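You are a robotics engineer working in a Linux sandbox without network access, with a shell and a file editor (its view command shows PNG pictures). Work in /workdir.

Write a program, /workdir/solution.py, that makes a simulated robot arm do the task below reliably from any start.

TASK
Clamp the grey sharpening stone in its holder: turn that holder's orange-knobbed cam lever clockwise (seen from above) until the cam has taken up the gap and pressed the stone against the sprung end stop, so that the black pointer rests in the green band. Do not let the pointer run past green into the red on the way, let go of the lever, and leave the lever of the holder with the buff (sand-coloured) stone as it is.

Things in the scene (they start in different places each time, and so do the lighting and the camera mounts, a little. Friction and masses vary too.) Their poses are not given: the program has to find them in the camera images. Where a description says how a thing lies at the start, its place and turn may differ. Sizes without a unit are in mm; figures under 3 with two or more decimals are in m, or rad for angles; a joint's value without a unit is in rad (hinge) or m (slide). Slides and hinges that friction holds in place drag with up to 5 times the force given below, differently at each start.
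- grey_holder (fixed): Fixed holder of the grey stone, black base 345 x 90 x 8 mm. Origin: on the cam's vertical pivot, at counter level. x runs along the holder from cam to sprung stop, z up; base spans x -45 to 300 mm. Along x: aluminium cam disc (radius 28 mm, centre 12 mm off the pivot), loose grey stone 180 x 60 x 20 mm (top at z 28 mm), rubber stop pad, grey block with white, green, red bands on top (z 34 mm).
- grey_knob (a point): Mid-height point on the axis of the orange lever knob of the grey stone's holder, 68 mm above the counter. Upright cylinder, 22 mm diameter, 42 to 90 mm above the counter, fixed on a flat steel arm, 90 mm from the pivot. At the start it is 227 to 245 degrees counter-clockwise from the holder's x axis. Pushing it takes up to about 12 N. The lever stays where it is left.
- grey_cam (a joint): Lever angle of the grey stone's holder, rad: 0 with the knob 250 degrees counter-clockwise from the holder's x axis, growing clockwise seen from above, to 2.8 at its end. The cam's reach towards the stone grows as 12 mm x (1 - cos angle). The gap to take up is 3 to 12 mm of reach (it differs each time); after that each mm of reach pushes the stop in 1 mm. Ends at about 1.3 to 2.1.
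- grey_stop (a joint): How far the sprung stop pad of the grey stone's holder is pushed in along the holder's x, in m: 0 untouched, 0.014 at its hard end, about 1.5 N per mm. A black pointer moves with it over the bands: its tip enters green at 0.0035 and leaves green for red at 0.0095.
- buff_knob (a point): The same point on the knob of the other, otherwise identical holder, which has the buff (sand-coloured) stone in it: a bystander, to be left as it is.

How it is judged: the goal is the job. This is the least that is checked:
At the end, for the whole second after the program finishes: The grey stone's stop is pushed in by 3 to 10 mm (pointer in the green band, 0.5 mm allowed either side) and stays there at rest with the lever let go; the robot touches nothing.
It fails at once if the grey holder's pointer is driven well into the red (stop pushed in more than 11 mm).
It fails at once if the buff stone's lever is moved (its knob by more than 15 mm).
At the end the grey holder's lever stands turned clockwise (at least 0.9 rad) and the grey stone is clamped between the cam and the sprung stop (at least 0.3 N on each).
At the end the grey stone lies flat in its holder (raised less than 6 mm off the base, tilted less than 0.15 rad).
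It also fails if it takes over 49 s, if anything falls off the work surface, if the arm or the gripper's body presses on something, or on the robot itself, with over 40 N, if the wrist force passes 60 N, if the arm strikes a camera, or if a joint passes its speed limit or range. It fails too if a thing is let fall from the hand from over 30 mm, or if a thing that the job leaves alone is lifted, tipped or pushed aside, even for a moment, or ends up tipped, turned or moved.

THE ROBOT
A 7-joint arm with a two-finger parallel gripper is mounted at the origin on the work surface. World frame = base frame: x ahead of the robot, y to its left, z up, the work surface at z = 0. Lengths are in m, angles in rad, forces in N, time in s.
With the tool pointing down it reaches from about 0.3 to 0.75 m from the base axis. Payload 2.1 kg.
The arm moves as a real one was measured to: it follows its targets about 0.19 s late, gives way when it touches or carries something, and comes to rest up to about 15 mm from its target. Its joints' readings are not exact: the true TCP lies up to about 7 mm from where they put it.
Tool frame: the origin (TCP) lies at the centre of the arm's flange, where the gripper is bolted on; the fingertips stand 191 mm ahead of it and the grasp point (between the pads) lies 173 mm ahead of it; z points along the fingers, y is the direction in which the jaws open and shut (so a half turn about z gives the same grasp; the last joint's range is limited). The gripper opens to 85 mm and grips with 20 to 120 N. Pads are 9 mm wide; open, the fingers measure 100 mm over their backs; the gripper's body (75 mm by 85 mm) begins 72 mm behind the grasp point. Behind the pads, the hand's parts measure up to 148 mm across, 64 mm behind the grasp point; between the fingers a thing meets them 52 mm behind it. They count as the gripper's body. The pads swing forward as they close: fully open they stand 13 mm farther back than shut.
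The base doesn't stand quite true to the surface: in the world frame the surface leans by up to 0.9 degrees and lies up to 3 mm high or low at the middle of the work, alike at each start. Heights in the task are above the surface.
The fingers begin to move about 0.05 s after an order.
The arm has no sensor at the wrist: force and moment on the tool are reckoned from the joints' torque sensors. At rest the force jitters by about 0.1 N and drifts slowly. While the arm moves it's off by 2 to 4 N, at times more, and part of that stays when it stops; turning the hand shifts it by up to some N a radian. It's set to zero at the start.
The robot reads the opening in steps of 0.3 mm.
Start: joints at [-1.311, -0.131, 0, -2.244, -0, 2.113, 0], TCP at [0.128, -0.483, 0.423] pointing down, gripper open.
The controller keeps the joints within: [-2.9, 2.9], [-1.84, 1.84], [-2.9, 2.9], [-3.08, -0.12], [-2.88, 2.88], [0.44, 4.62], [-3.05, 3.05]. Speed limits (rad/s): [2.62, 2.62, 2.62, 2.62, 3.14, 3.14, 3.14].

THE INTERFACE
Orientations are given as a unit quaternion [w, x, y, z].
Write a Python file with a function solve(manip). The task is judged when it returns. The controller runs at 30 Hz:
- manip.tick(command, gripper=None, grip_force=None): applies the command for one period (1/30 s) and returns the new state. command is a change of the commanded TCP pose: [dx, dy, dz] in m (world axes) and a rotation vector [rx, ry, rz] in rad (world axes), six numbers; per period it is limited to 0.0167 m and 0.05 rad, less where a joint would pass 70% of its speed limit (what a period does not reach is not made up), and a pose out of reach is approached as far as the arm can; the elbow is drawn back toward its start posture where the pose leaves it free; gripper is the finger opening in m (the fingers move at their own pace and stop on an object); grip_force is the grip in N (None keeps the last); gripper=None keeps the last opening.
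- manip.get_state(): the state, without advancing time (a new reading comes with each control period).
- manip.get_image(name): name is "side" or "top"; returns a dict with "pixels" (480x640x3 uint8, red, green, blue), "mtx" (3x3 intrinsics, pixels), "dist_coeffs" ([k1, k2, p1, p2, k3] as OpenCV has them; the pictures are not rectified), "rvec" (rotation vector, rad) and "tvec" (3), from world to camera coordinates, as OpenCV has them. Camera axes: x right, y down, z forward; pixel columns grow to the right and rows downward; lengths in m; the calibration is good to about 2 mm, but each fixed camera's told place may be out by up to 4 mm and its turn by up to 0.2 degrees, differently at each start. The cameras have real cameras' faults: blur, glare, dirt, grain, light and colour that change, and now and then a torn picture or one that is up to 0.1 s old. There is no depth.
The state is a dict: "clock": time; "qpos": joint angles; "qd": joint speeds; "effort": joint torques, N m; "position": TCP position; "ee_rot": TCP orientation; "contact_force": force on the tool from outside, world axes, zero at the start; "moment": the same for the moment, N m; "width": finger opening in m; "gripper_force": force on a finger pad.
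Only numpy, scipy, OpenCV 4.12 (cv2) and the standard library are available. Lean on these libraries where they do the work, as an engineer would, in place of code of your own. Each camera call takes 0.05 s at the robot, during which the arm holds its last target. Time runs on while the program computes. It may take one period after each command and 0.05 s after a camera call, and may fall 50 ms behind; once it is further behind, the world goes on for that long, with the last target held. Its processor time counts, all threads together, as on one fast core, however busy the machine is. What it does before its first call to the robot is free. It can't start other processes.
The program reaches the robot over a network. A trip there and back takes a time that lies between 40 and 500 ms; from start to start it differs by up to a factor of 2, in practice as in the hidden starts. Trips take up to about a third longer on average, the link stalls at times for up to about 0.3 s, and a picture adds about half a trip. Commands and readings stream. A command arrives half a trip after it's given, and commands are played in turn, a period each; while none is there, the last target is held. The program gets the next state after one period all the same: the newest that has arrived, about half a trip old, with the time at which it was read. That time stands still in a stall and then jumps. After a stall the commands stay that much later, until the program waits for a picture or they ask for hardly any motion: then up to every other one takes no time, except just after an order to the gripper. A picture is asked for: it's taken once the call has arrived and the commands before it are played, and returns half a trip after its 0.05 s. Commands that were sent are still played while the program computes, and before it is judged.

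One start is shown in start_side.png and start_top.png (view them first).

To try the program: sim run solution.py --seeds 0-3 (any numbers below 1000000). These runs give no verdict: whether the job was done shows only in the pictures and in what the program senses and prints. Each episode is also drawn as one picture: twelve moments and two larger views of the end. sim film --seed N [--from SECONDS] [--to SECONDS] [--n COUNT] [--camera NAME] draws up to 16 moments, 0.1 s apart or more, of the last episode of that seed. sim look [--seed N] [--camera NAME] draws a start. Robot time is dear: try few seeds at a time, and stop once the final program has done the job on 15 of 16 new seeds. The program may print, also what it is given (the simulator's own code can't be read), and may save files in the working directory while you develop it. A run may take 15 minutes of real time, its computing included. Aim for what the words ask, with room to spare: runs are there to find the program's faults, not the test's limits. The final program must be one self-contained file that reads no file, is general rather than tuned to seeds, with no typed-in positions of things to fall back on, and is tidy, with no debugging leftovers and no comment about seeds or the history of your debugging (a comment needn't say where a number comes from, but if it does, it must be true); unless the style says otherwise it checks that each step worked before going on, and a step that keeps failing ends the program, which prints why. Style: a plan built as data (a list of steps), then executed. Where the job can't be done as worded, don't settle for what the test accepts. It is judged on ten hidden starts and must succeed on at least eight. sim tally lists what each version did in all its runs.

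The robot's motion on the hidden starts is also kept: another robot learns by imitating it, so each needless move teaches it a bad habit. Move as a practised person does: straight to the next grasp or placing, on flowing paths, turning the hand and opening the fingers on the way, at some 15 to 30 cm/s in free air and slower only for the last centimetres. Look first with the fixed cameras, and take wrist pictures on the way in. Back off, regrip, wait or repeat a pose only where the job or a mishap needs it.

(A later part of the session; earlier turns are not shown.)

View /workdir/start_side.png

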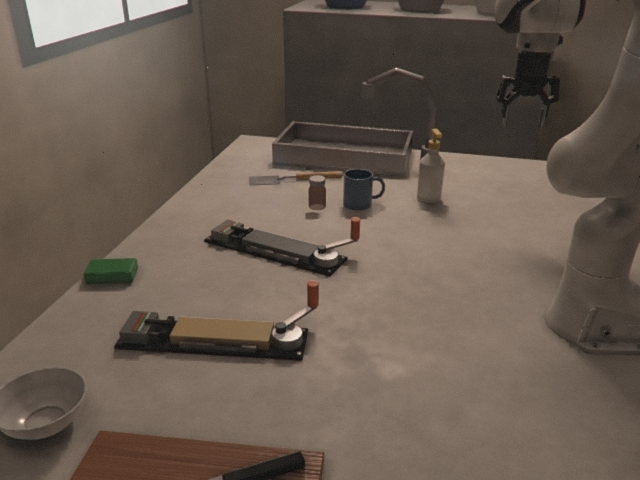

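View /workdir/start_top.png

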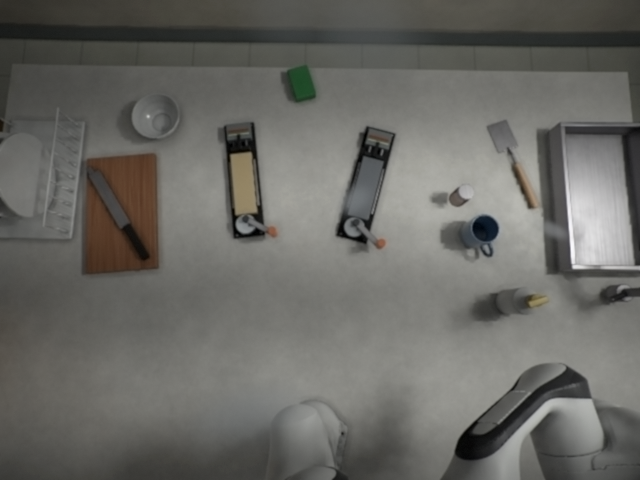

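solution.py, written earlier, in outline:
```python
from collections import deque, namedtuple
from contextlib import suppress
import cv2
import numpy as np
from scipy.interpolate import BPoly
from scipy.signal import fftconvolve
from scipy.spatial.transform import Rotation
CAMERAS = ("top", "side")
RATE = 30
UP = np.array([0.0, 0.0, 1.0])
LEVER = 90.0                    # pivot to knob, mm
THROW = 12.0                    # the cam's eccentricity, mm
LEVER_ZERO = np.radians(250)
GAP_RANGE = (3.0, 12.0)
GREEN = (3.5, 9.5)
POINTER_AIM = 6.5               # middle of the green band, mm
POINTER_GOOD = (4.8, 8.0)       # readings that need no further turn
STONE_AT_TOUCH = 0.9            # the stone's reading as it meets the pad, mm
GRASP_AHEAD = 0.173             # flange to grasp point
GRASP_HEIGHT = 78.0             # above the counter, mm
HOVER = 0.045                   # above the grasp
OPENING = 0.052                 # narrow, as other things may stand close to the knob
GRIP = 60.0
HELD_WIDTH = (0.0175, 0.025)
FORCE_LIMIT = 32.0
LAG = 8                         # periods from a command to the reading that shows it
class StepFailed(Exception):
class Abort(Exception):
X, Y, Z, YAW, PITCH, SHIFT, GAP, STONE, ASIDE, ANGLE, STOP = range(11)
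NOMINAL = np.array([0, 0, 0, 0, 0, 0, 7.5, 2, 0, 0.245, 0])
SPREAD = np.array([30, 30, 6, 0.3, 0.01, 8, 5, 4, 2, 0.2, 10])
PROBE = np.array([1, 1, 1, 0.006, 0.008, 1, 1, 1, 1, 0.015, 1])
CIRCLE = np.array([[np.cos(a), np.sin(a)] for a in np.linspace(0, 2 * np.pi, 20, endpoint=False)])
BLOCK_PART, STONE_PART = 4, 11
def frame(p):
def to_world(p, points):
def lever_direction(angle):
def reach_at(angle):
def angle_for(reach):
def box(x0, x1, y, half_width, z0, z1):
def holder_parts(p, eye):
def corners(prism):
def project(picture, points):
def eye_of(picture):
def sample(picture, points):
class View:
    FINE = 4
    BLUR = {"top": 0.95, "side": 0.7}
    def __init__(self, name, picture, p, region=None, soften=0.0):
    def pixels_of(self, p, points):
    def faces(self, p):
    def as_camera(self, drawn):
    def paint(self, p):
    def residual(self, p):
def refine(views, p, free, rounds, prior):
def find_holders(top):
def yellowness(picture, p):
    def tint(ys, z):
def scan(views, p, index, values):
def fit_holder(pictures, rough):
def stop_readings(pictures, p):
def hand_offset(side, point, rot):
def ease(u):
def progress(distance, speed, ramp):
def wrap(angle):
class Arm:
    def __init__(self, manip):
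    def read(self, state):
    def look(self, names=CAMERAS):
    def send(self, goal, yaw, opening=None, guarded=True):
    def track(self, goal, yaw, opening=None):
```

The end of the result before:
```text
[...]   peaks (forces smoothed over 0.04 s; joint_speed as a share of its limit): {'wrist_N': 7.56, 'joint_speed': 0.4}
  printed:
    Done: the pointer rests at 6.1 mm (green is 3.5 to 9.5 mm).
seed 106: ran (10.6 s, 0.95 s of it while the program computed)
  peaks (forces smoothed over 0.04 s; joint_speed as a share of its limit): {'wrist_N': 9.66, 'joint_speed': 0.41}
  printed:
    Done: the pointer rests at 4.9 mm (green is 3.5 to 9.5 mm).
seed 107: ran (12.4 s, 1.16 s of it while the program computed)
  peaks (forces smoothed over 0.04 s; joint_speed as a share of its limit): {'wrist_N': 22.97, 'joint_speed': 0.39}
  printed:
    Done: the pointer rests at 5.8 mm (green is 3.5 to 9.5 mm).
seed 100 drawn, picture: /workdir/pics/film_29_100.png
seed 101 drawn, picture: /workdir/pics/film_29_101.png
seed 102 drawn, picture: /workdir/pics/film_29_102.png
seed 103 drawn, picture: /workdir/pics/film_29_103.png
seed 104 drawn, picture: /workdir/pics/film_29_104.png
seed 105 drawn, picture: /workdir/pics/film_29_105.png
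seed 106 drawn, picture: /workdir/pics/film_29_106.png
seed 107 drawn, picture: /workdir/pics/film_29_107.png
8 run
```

```bash
cd /workdir; sim run solution.py --seeds 108-115 | grep -v drawn; cat > e.py <<'E'
import glob,cv2,numpy as np
o=[]
for s in range(100,116):
    im=cv2.imread(sorted(glob.glob('pics/film_*_%d.png'%s))[-1]);c=cv2.resize(im[835:1025,690:990],None,fx=3.2,fy=3.2,interpolation=cv2.INTER_CUBIC)
    c=(np.clip(c/np.percentile(c,90),0,1)**.8*240).astype(np.uint8);cv2.putText(c,str(s),(5,30),0,1,(0,0,255),2);o.append(c)
for k in range(4):cv2.imwrite('e%d.png'%k,np.vstack([np.hstack(o[4*k:4*k+2]),np.hstack(o[4*k+2:4*k+4])]))
E
python3 e.py; sim tally
```

View /workdir/e0.png

View /workdir/e1.png

View /workdir/e2.png

View /workdir/e3.png

```text
seed 108: ran (12.57 s, 1.21 s of it while the program computed)
  peaks (forces smoothed over 0.04 s; joint_speed as a share of its limit): {'wrist_N': 12.75, 'joint_speed': 0.43}
  printed:
    Done: the pointer rests at 5.7 mm (green is 3.5 to 9.5 mm).
seed 109: ran (9.52 s, 0.98 s of it while the program computed)
  peaks (forces smoothed over 0.04 s; joint_speed as a share of its limit): {'wrist_N': 17.47, 'joint_speed': 0.43}
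  printed:
    Done: the pointer rests at 7.0 mm (green is 3.5 to 9.5 mm).
seed 110: ran (10.95 s, 1.37 s of it while the program computed)
  peaks (forces smoothed over 0.04 s; joint_speed as a share of its limit): {'wrist_N': 5.08, 'joint_speed': 0.42}
  printed:
    Done: the pointer rests at 4.7 mm (green is 3.5 to 9.5 mm).
seed 111: ran (11.6 s, 1.08 s of it while the program computed)
  peaks (forces smoothed over 0.04 s; joint_speed as a share of its limit): {'wrist_N': 15.31, 'joint_speed': 0.41}
  printed:
    Done: the pointer rests at 7.0 mm (green is 3.5 to 9.5 mm).
seed 112: ran (11.37 s, 1.31 s of it while the program computed)
  peaks (forces smoothed over 0.04 s; joint_speed as a share of its limit): {'wrist_N': 8.3, 'joint_speed': 0.42}
  printed:
    Done: the pointer rests at 6.6 mm (green is 3.5 to 9.5 mm).
seed 113: ran (12.36 s, 1.13 s of it while the program computed)
  peaks (forces smoothed over 0.04 s; joint_speed as a share of its limit): {'wrist_N': 14.49, 'joint_speed': 0.39}
  printed:
    Done: the pointer rests at 4.9 mm (green is 3.5 to 9.5 mm).
seed 114: ran (9.27 s, 1.19 s of it while the program computed)
  peaks (forces smoothed over 0.04 s; joint_speed as a share of its limit): {'wrist_N': 12.55, 'joint_speed': 0.39}
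  printed:
    Done: the pointer rests at 6.4 mm (green is 3.5 to 9.5 mm).
seed 115: ran (9.29 s, 1.04 s of it while the program computed)
  peaks (forces smoothed over 0.04 s; joint_speed as a share of its limit): {'wrist_N': 7.59, 'joint_speed': 0.43}
  printed:
    Done: the pointer rests at 7.8 mm (green is 3.5 to 9.5 mm).
8 run
version 1, cap.py: 8 runs, on seeds 0-7; peak wrist force 0 N, highest fall 0 mm, largest shift of a thing to be left alone 0 mm
version 2, exp.py: 3 runs, on seeds 1-3; peak wrist force 15 N, highest fall 0 mm, largest shift of a thing to be left alone 12 mm
version 3, dev.py: 4 runs, on seeds 1-4; peak wrist force 18 N, highest fall 0 mm, largest shift of a thing to be left alone 16 mm
version 4, dev.py: 6 runs, on seeds 10-15; peak wrist force 13 N, highest fall 0 mm, largest shift of a thing to be left alone 15 mm
version 5, solution.py as it stands: 16 runs, on seeds 100-115; peak wrist force 23 N, highest fall 0 mm, largest shift of a thing to be left alone 16 mm
```

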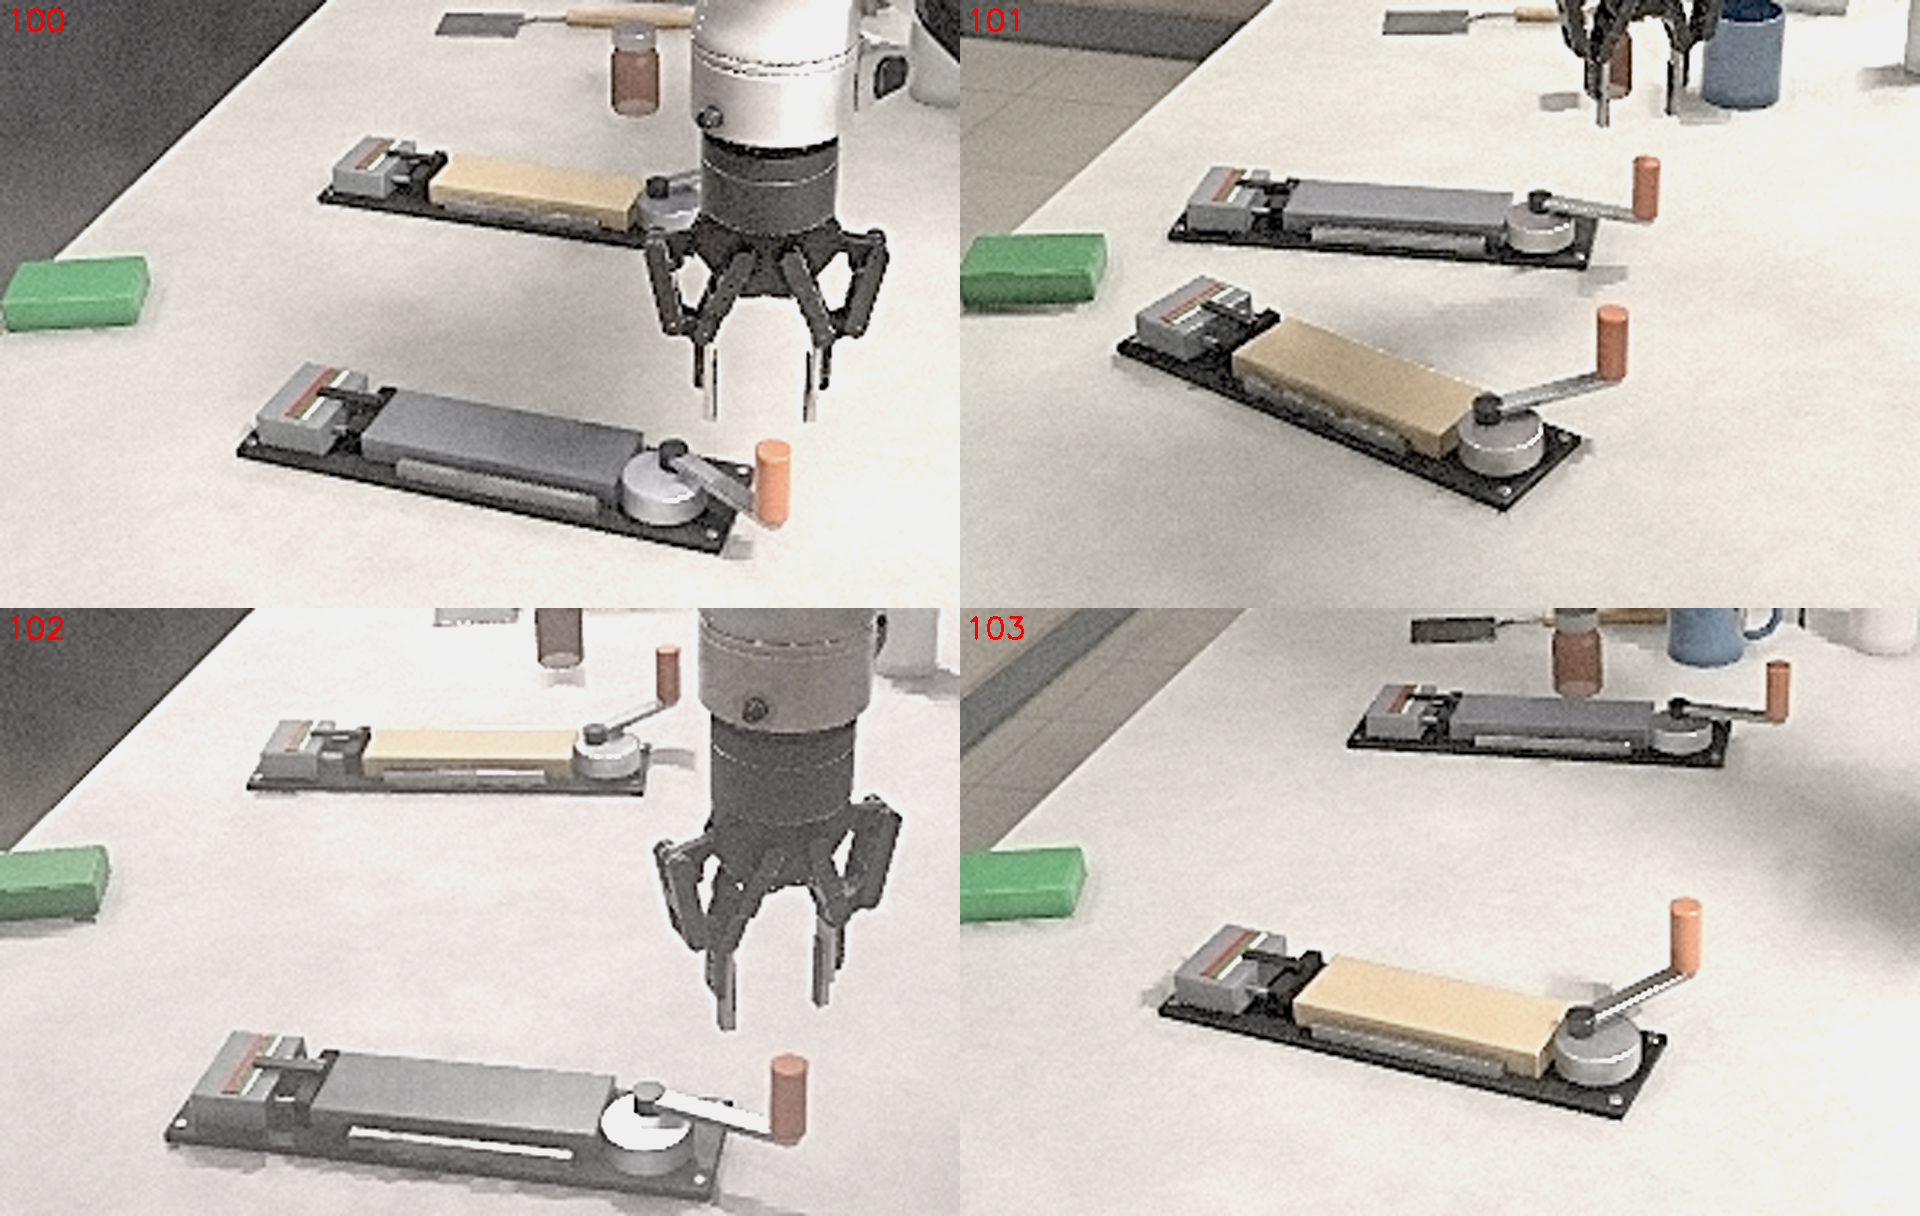

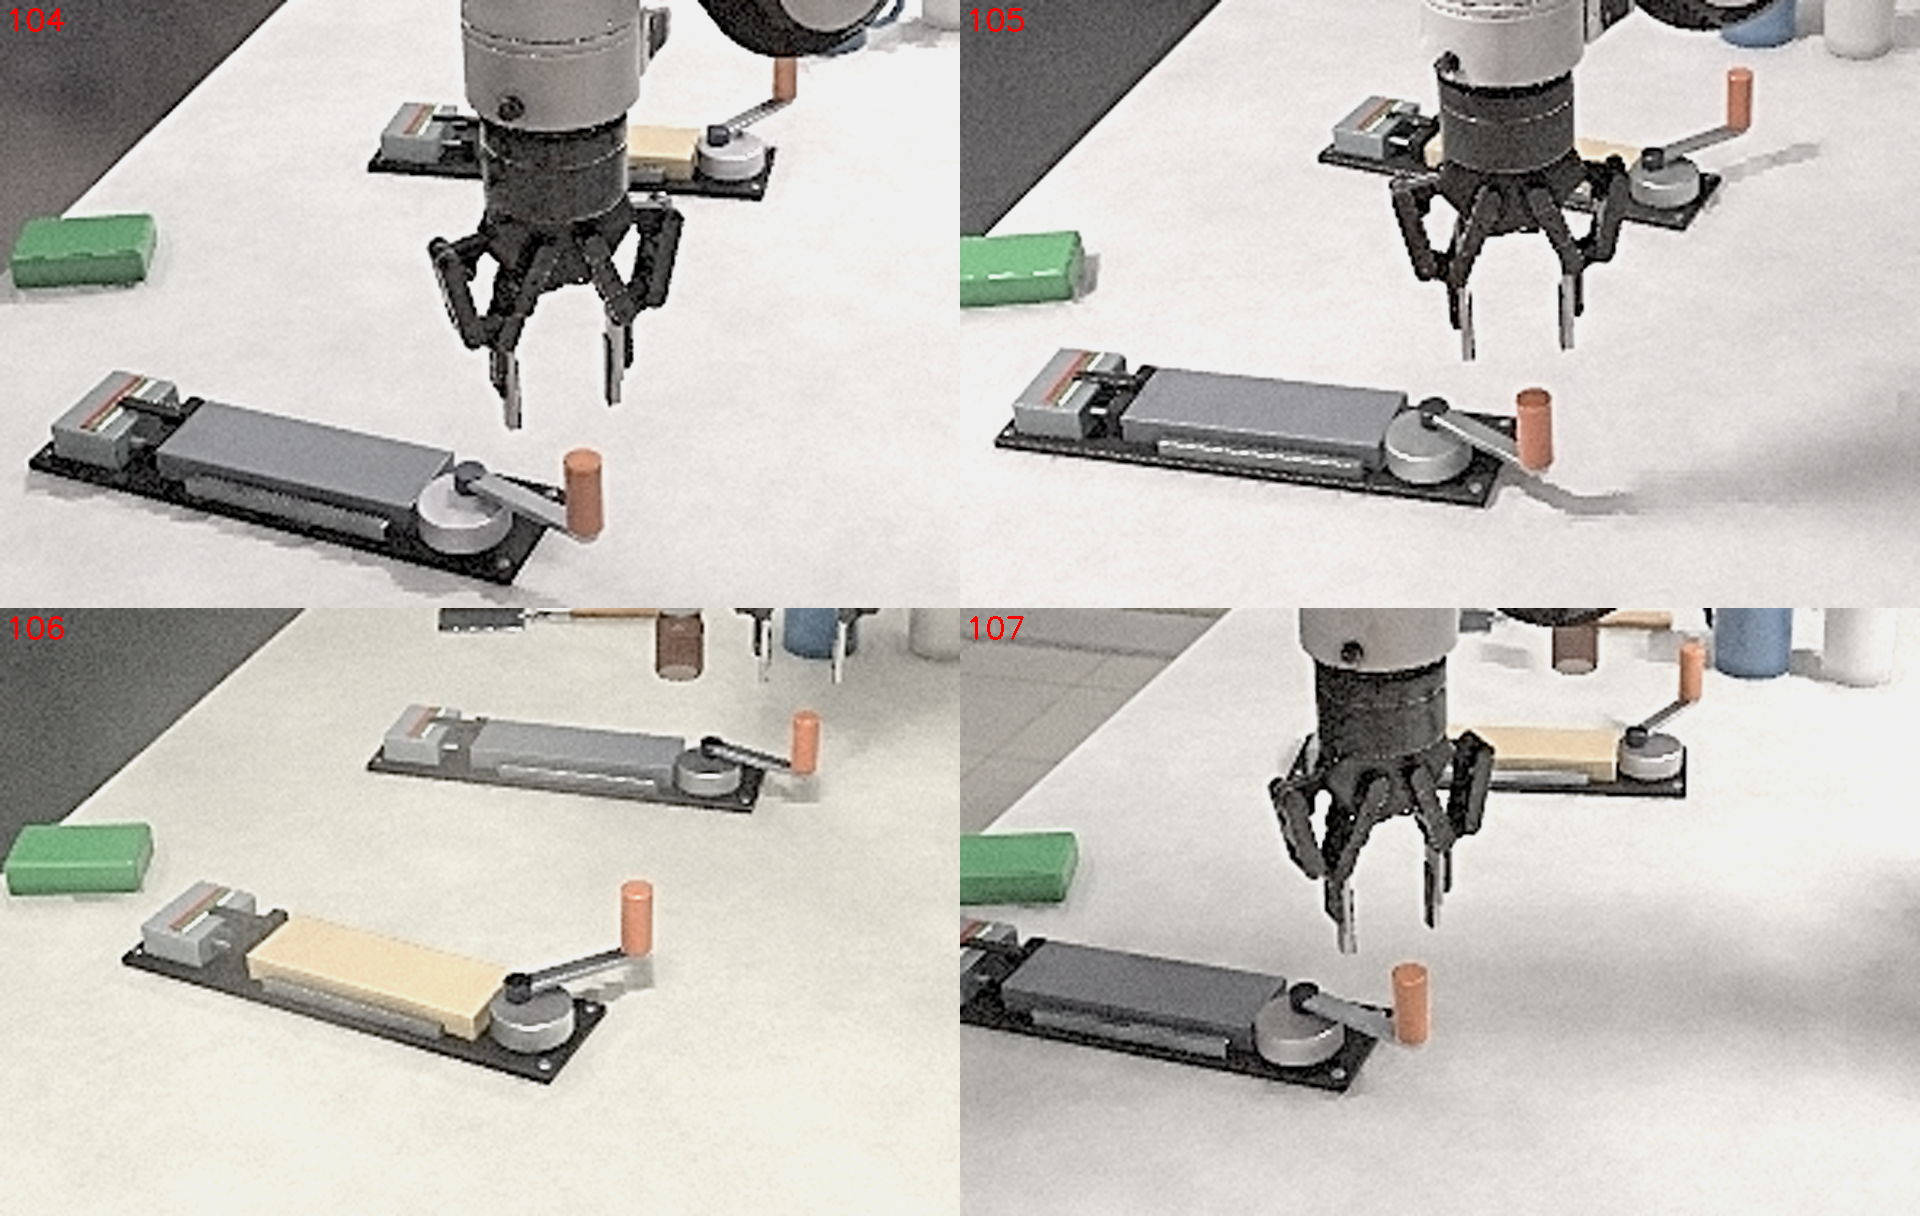

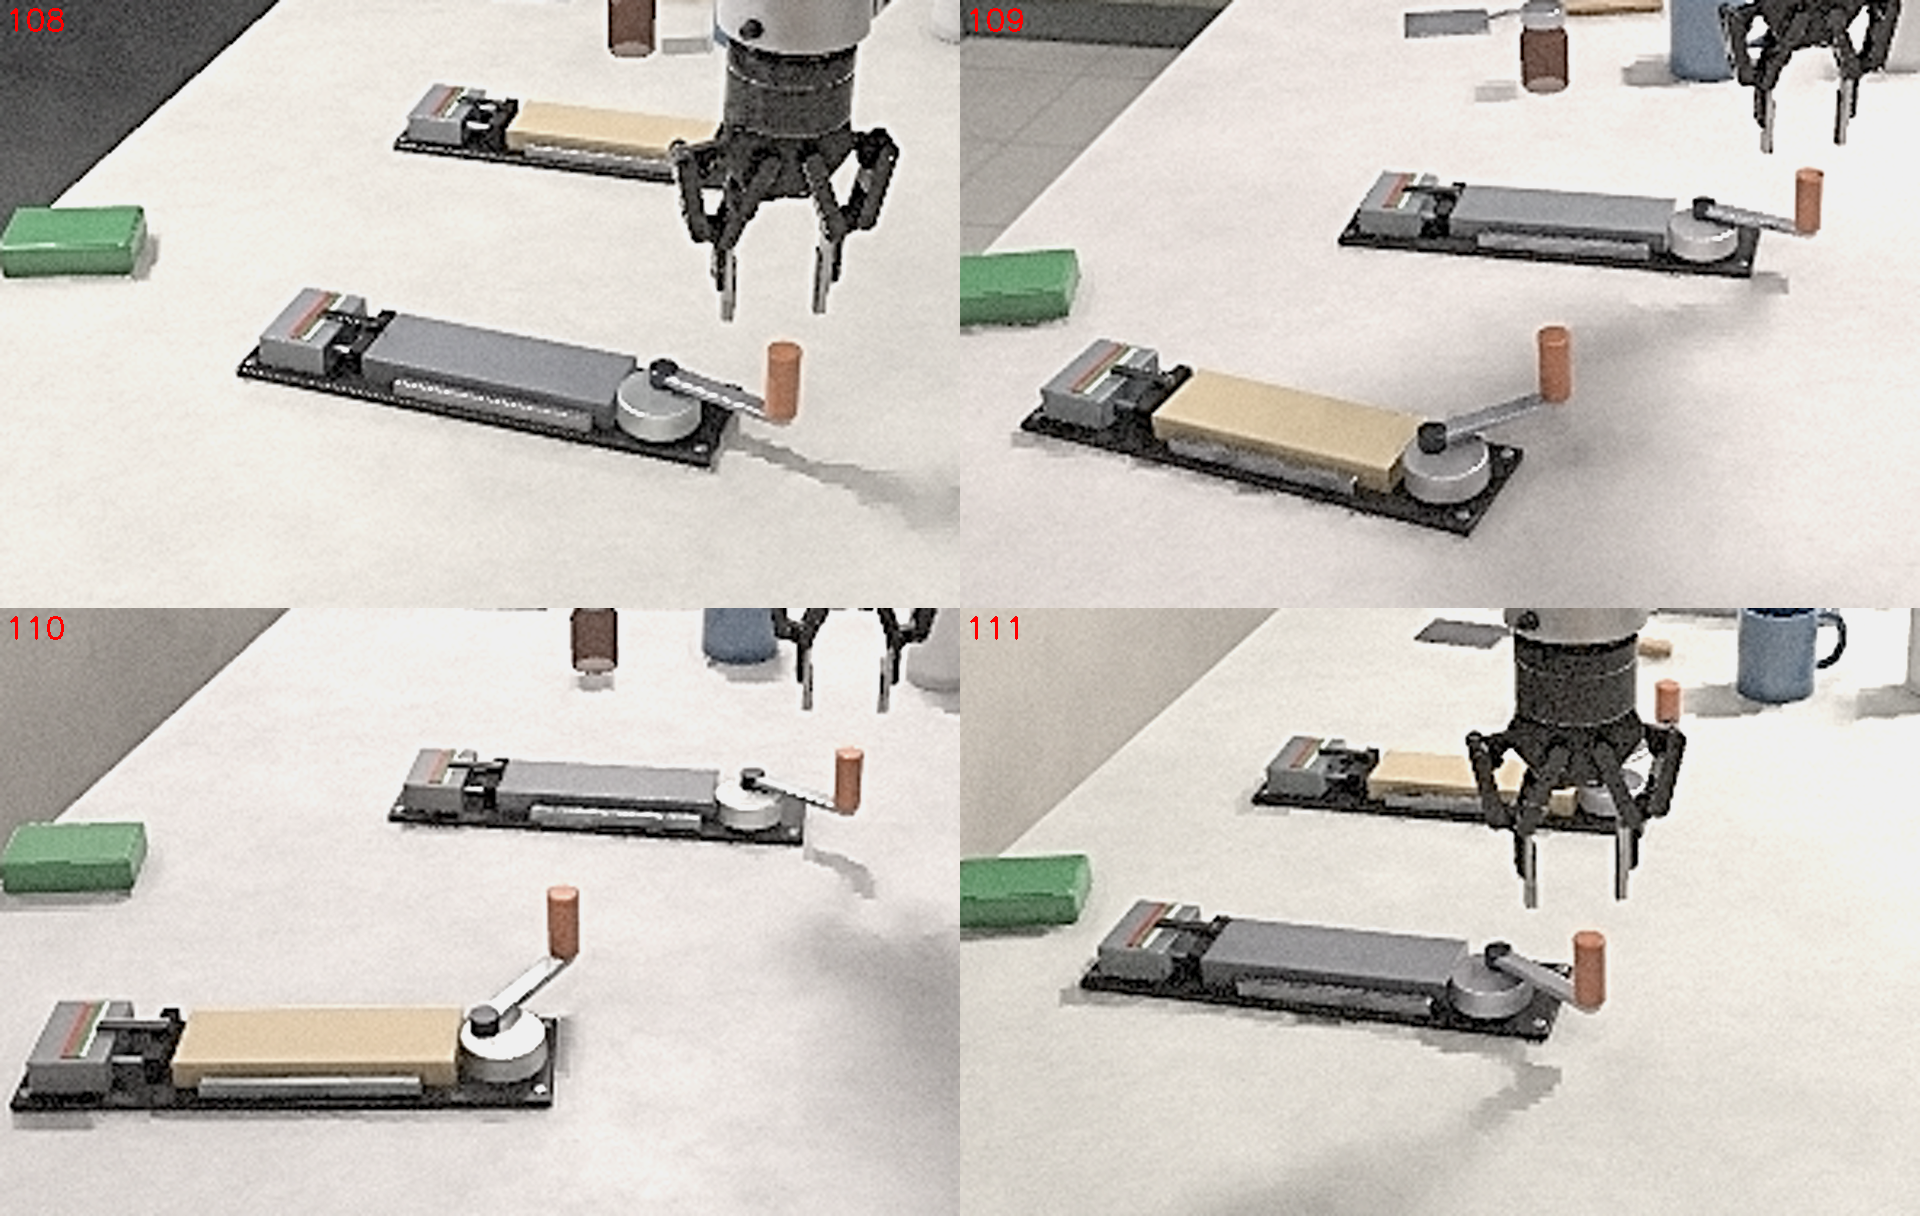

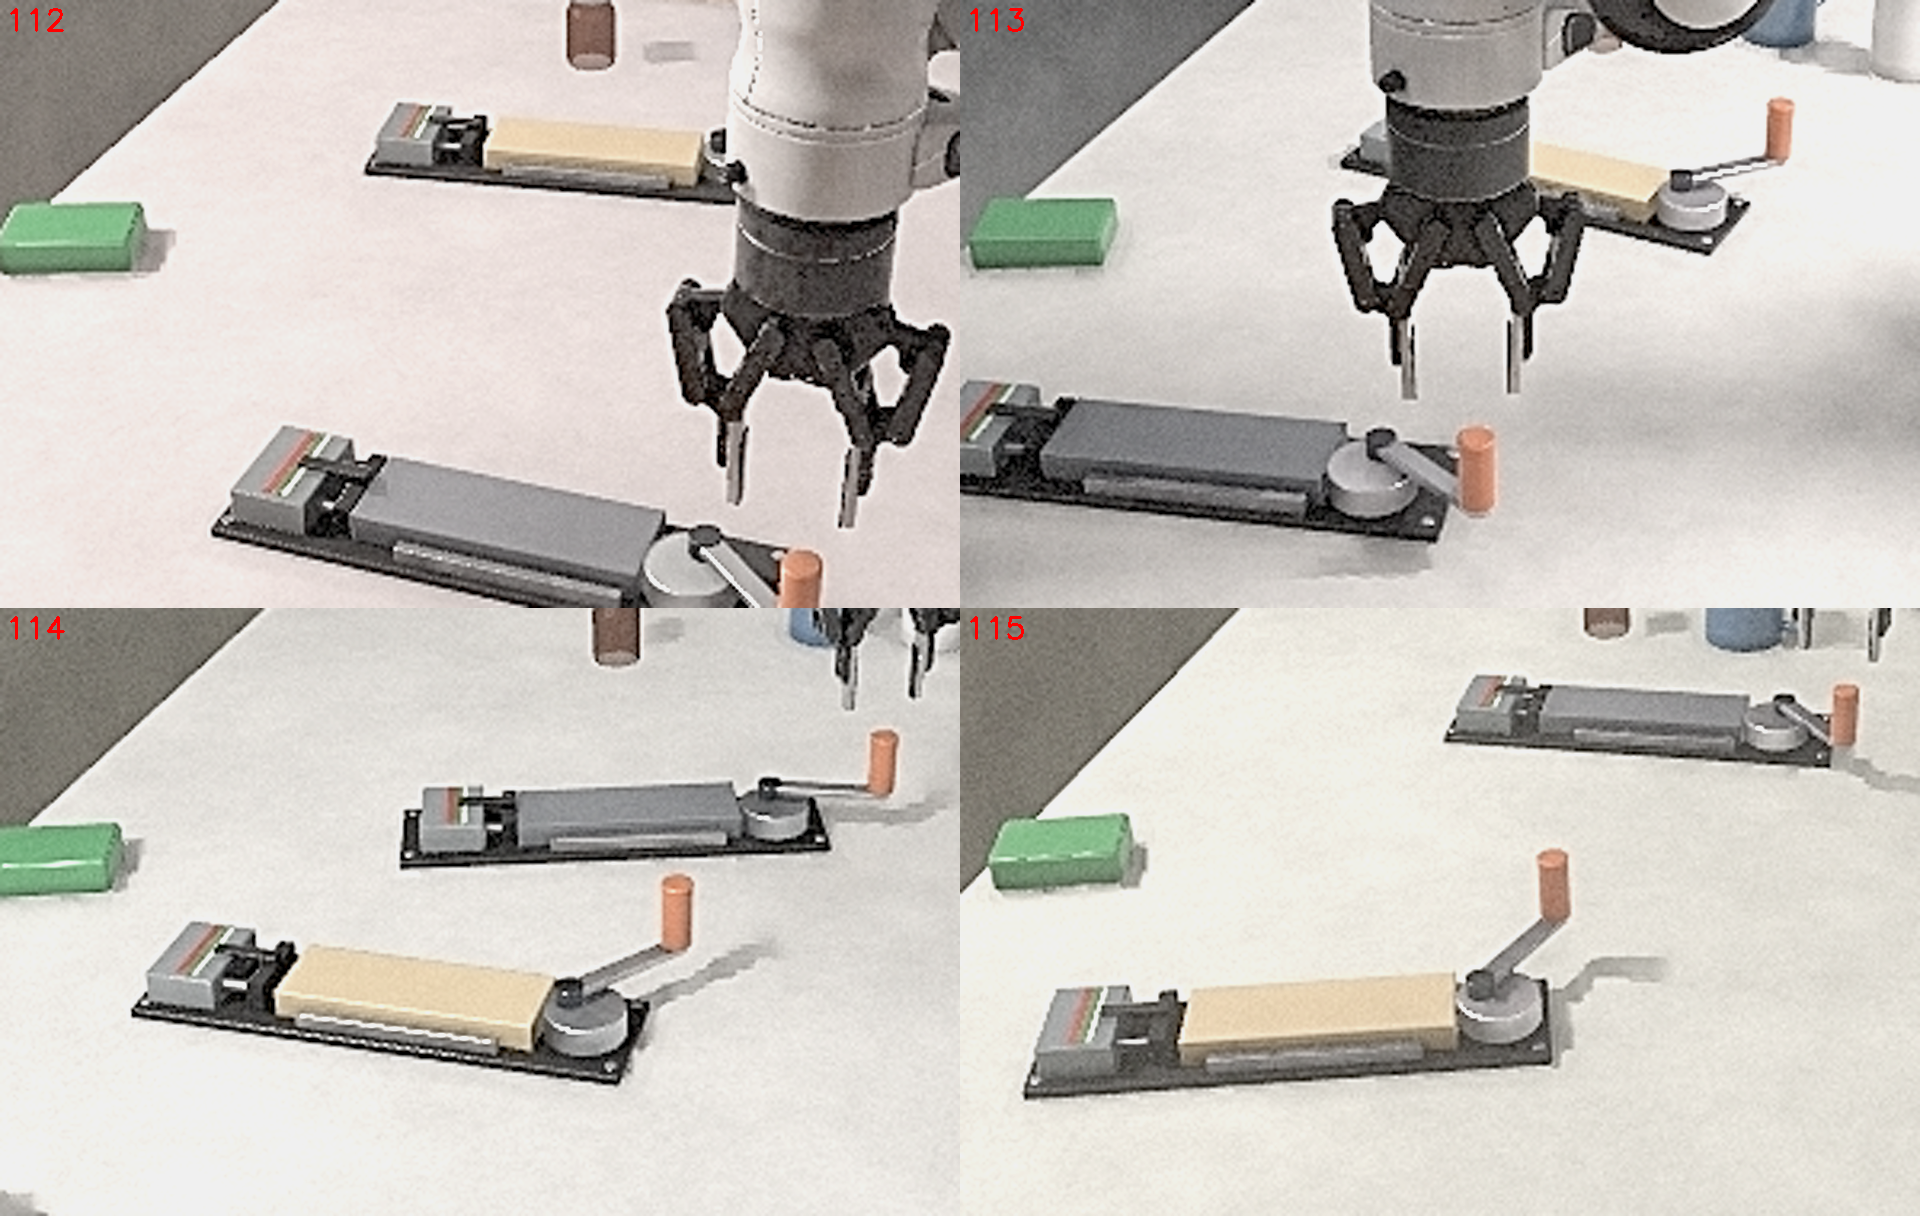

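```bash
cd /workdir; cat > t7.py <<'E'
import pickle,glob,numpy as np,cv2
from solution import *
o=[]
def one(name,P0,P1,p):
    a,b=[stop_readings(P,p)[2] for P in(P0,P1)];print(name,'grey stone travel %.1f mm'%(b-a))
    A,B=[cv2.GaussianBlur(np.log(P['top']['pixels'].astype(np.float32)+15),(0,0),1) for P in(P0,P1)];d=B-A;d-=cv2.GaussianBlur(d,(0,0),12)
    o.append(cv2.resize(np.clip(128+200*d,0,255).astype(np.uint8)[40:340],None,fx=.75,fy=.75))
for f in sorted(glob.glob('data/exp*.pkl')):
    e=pickle.load(open(f,'rb'));P0={n:e['d'][n][0] for n in CAMERAS};h=min(find_holders(P0['top']),key=lambda h:yellowness(P0['top'],h));one('v2',P0,e['pics'][-1][2],fit_holder(P0,h)[0])
for i,f in enumerate(sorted(glob.glob('data/run*.pkl'))):
    e=pickle.load(open(f,'rb'));one('v3' if i<4 else 'v4',{q[1]:q[3] for q in e['pics'][:2]},{q[1]:q[3] for q in e['pics'][-2:]},e['p'])
o+=[o[0]*0]*3;cv2.imwrite('z1.png',np.vstack([np.hstack(o[i:i+4]) for i in range(0,16,4)]))
o=[]
for s in range(100,116):
    im=cv2.imread(sorted(glob.glob('pics/film_*_%d.png'%s))[-1]).astype(np.float32);A=im[:225,:300];B=im[450:675,900:1200]
    d=cv2.GaussianBlur(np.log(B+15)-np.log(A+15),(0,0),.8);d-=np.median(d);o.append(cv2.resize(np.clip(128+200*d,0,255).astype(np.uint8),None,fx=1.6,fy=1.6))
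cv2.imwrite('z2.png',np.vstack([np.hstack(o[i:i+4]) for i in range(0,16,4)]))
E
python3 t7.py
```

View /workdir/z1.png

View /workdir/z2.png

```text
v2 grey stone travel 7.7 mm
v2 grey stone travel 11.8 mm
v2 grey stone travel 7.8 mm
v3 grey stone travel 12.2 mm
v3 grey stone travel 11.9 mm
v3 grey stone travel 15.3 mm
v3 grey stone travel 10.7 mm
v4 grey stone travel 14.4 mm
v4 grey stone travel 8.0 mm
v4 grey stone travel 11.6 mm
v4 grey stone travel 12.6 mm
v4 grey stone travel 12.8 mm
v4 grey stone travel 7.0 mm
```

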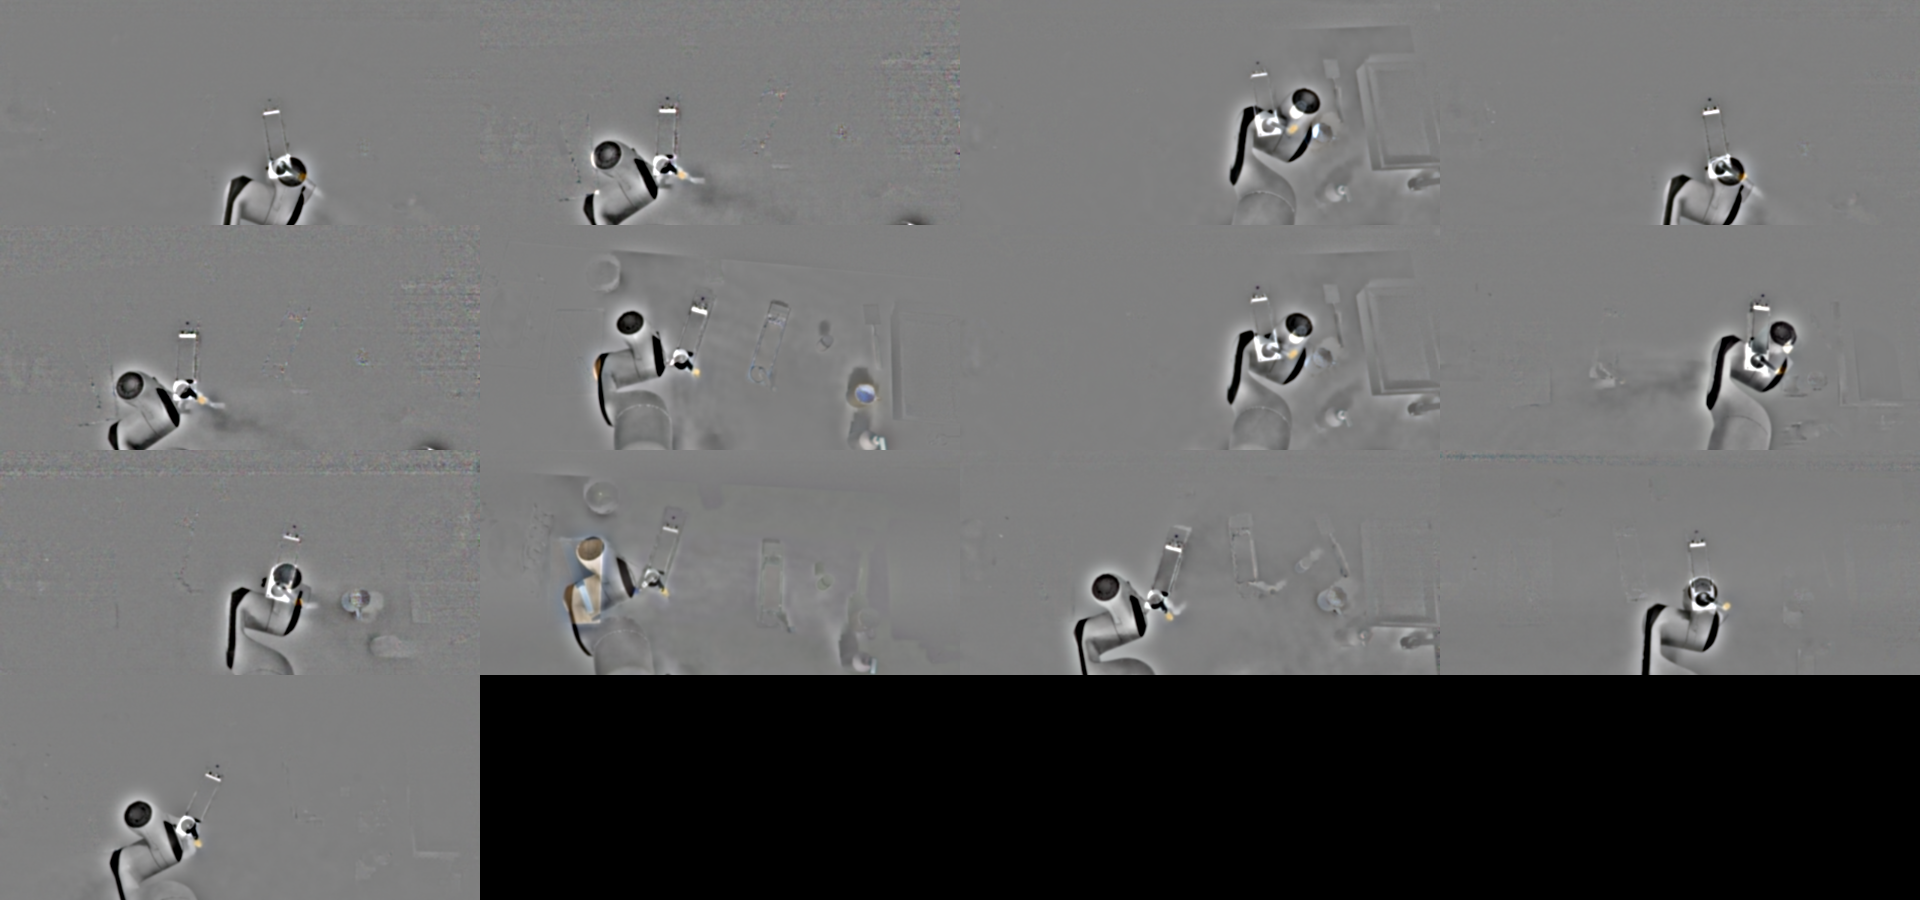

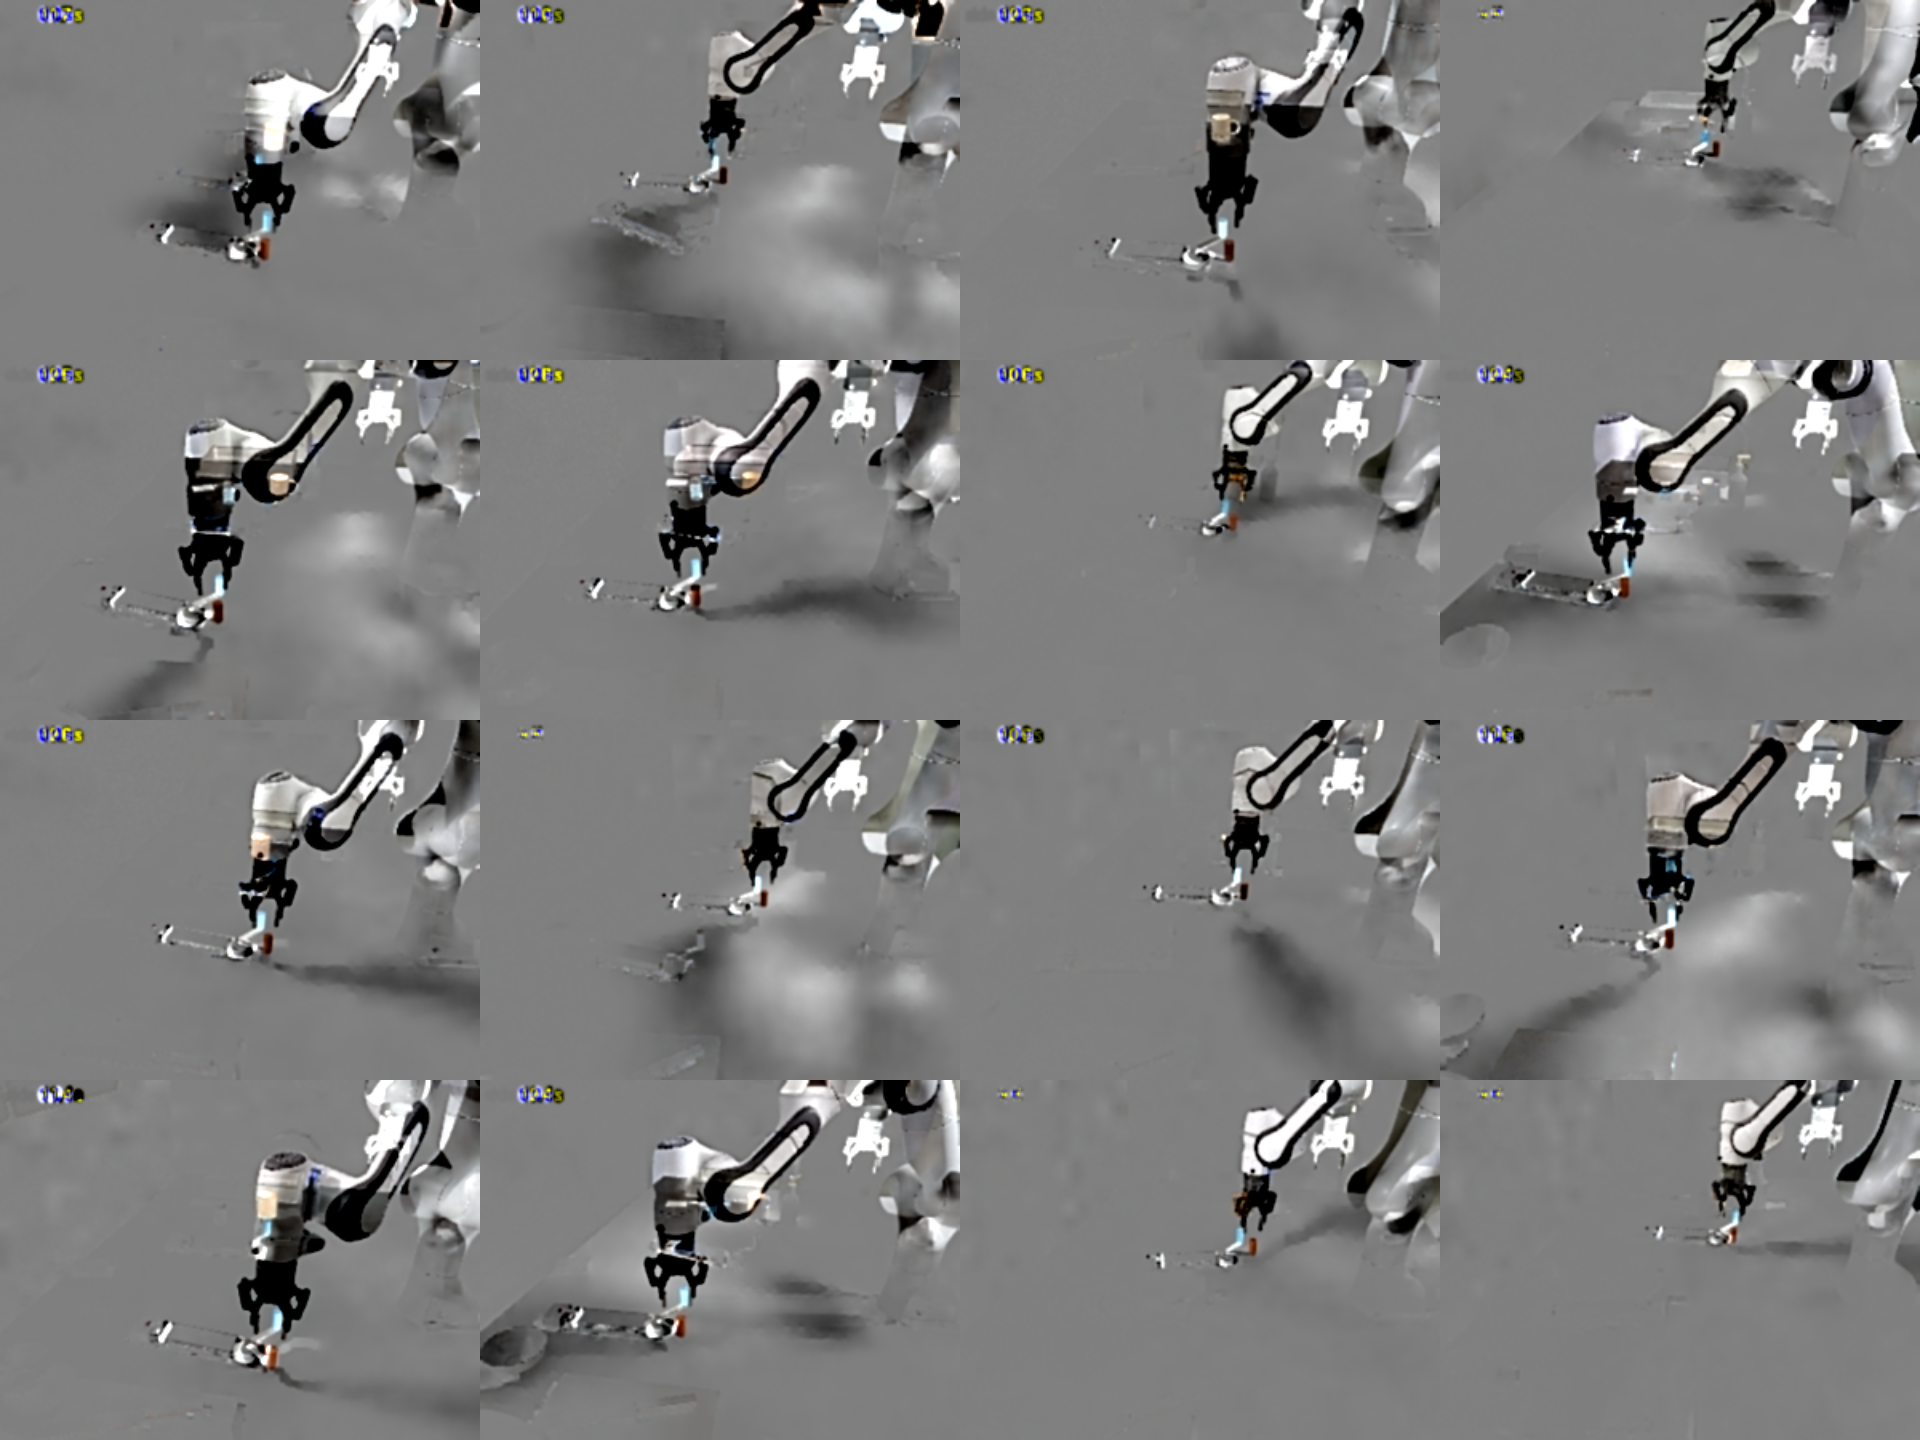

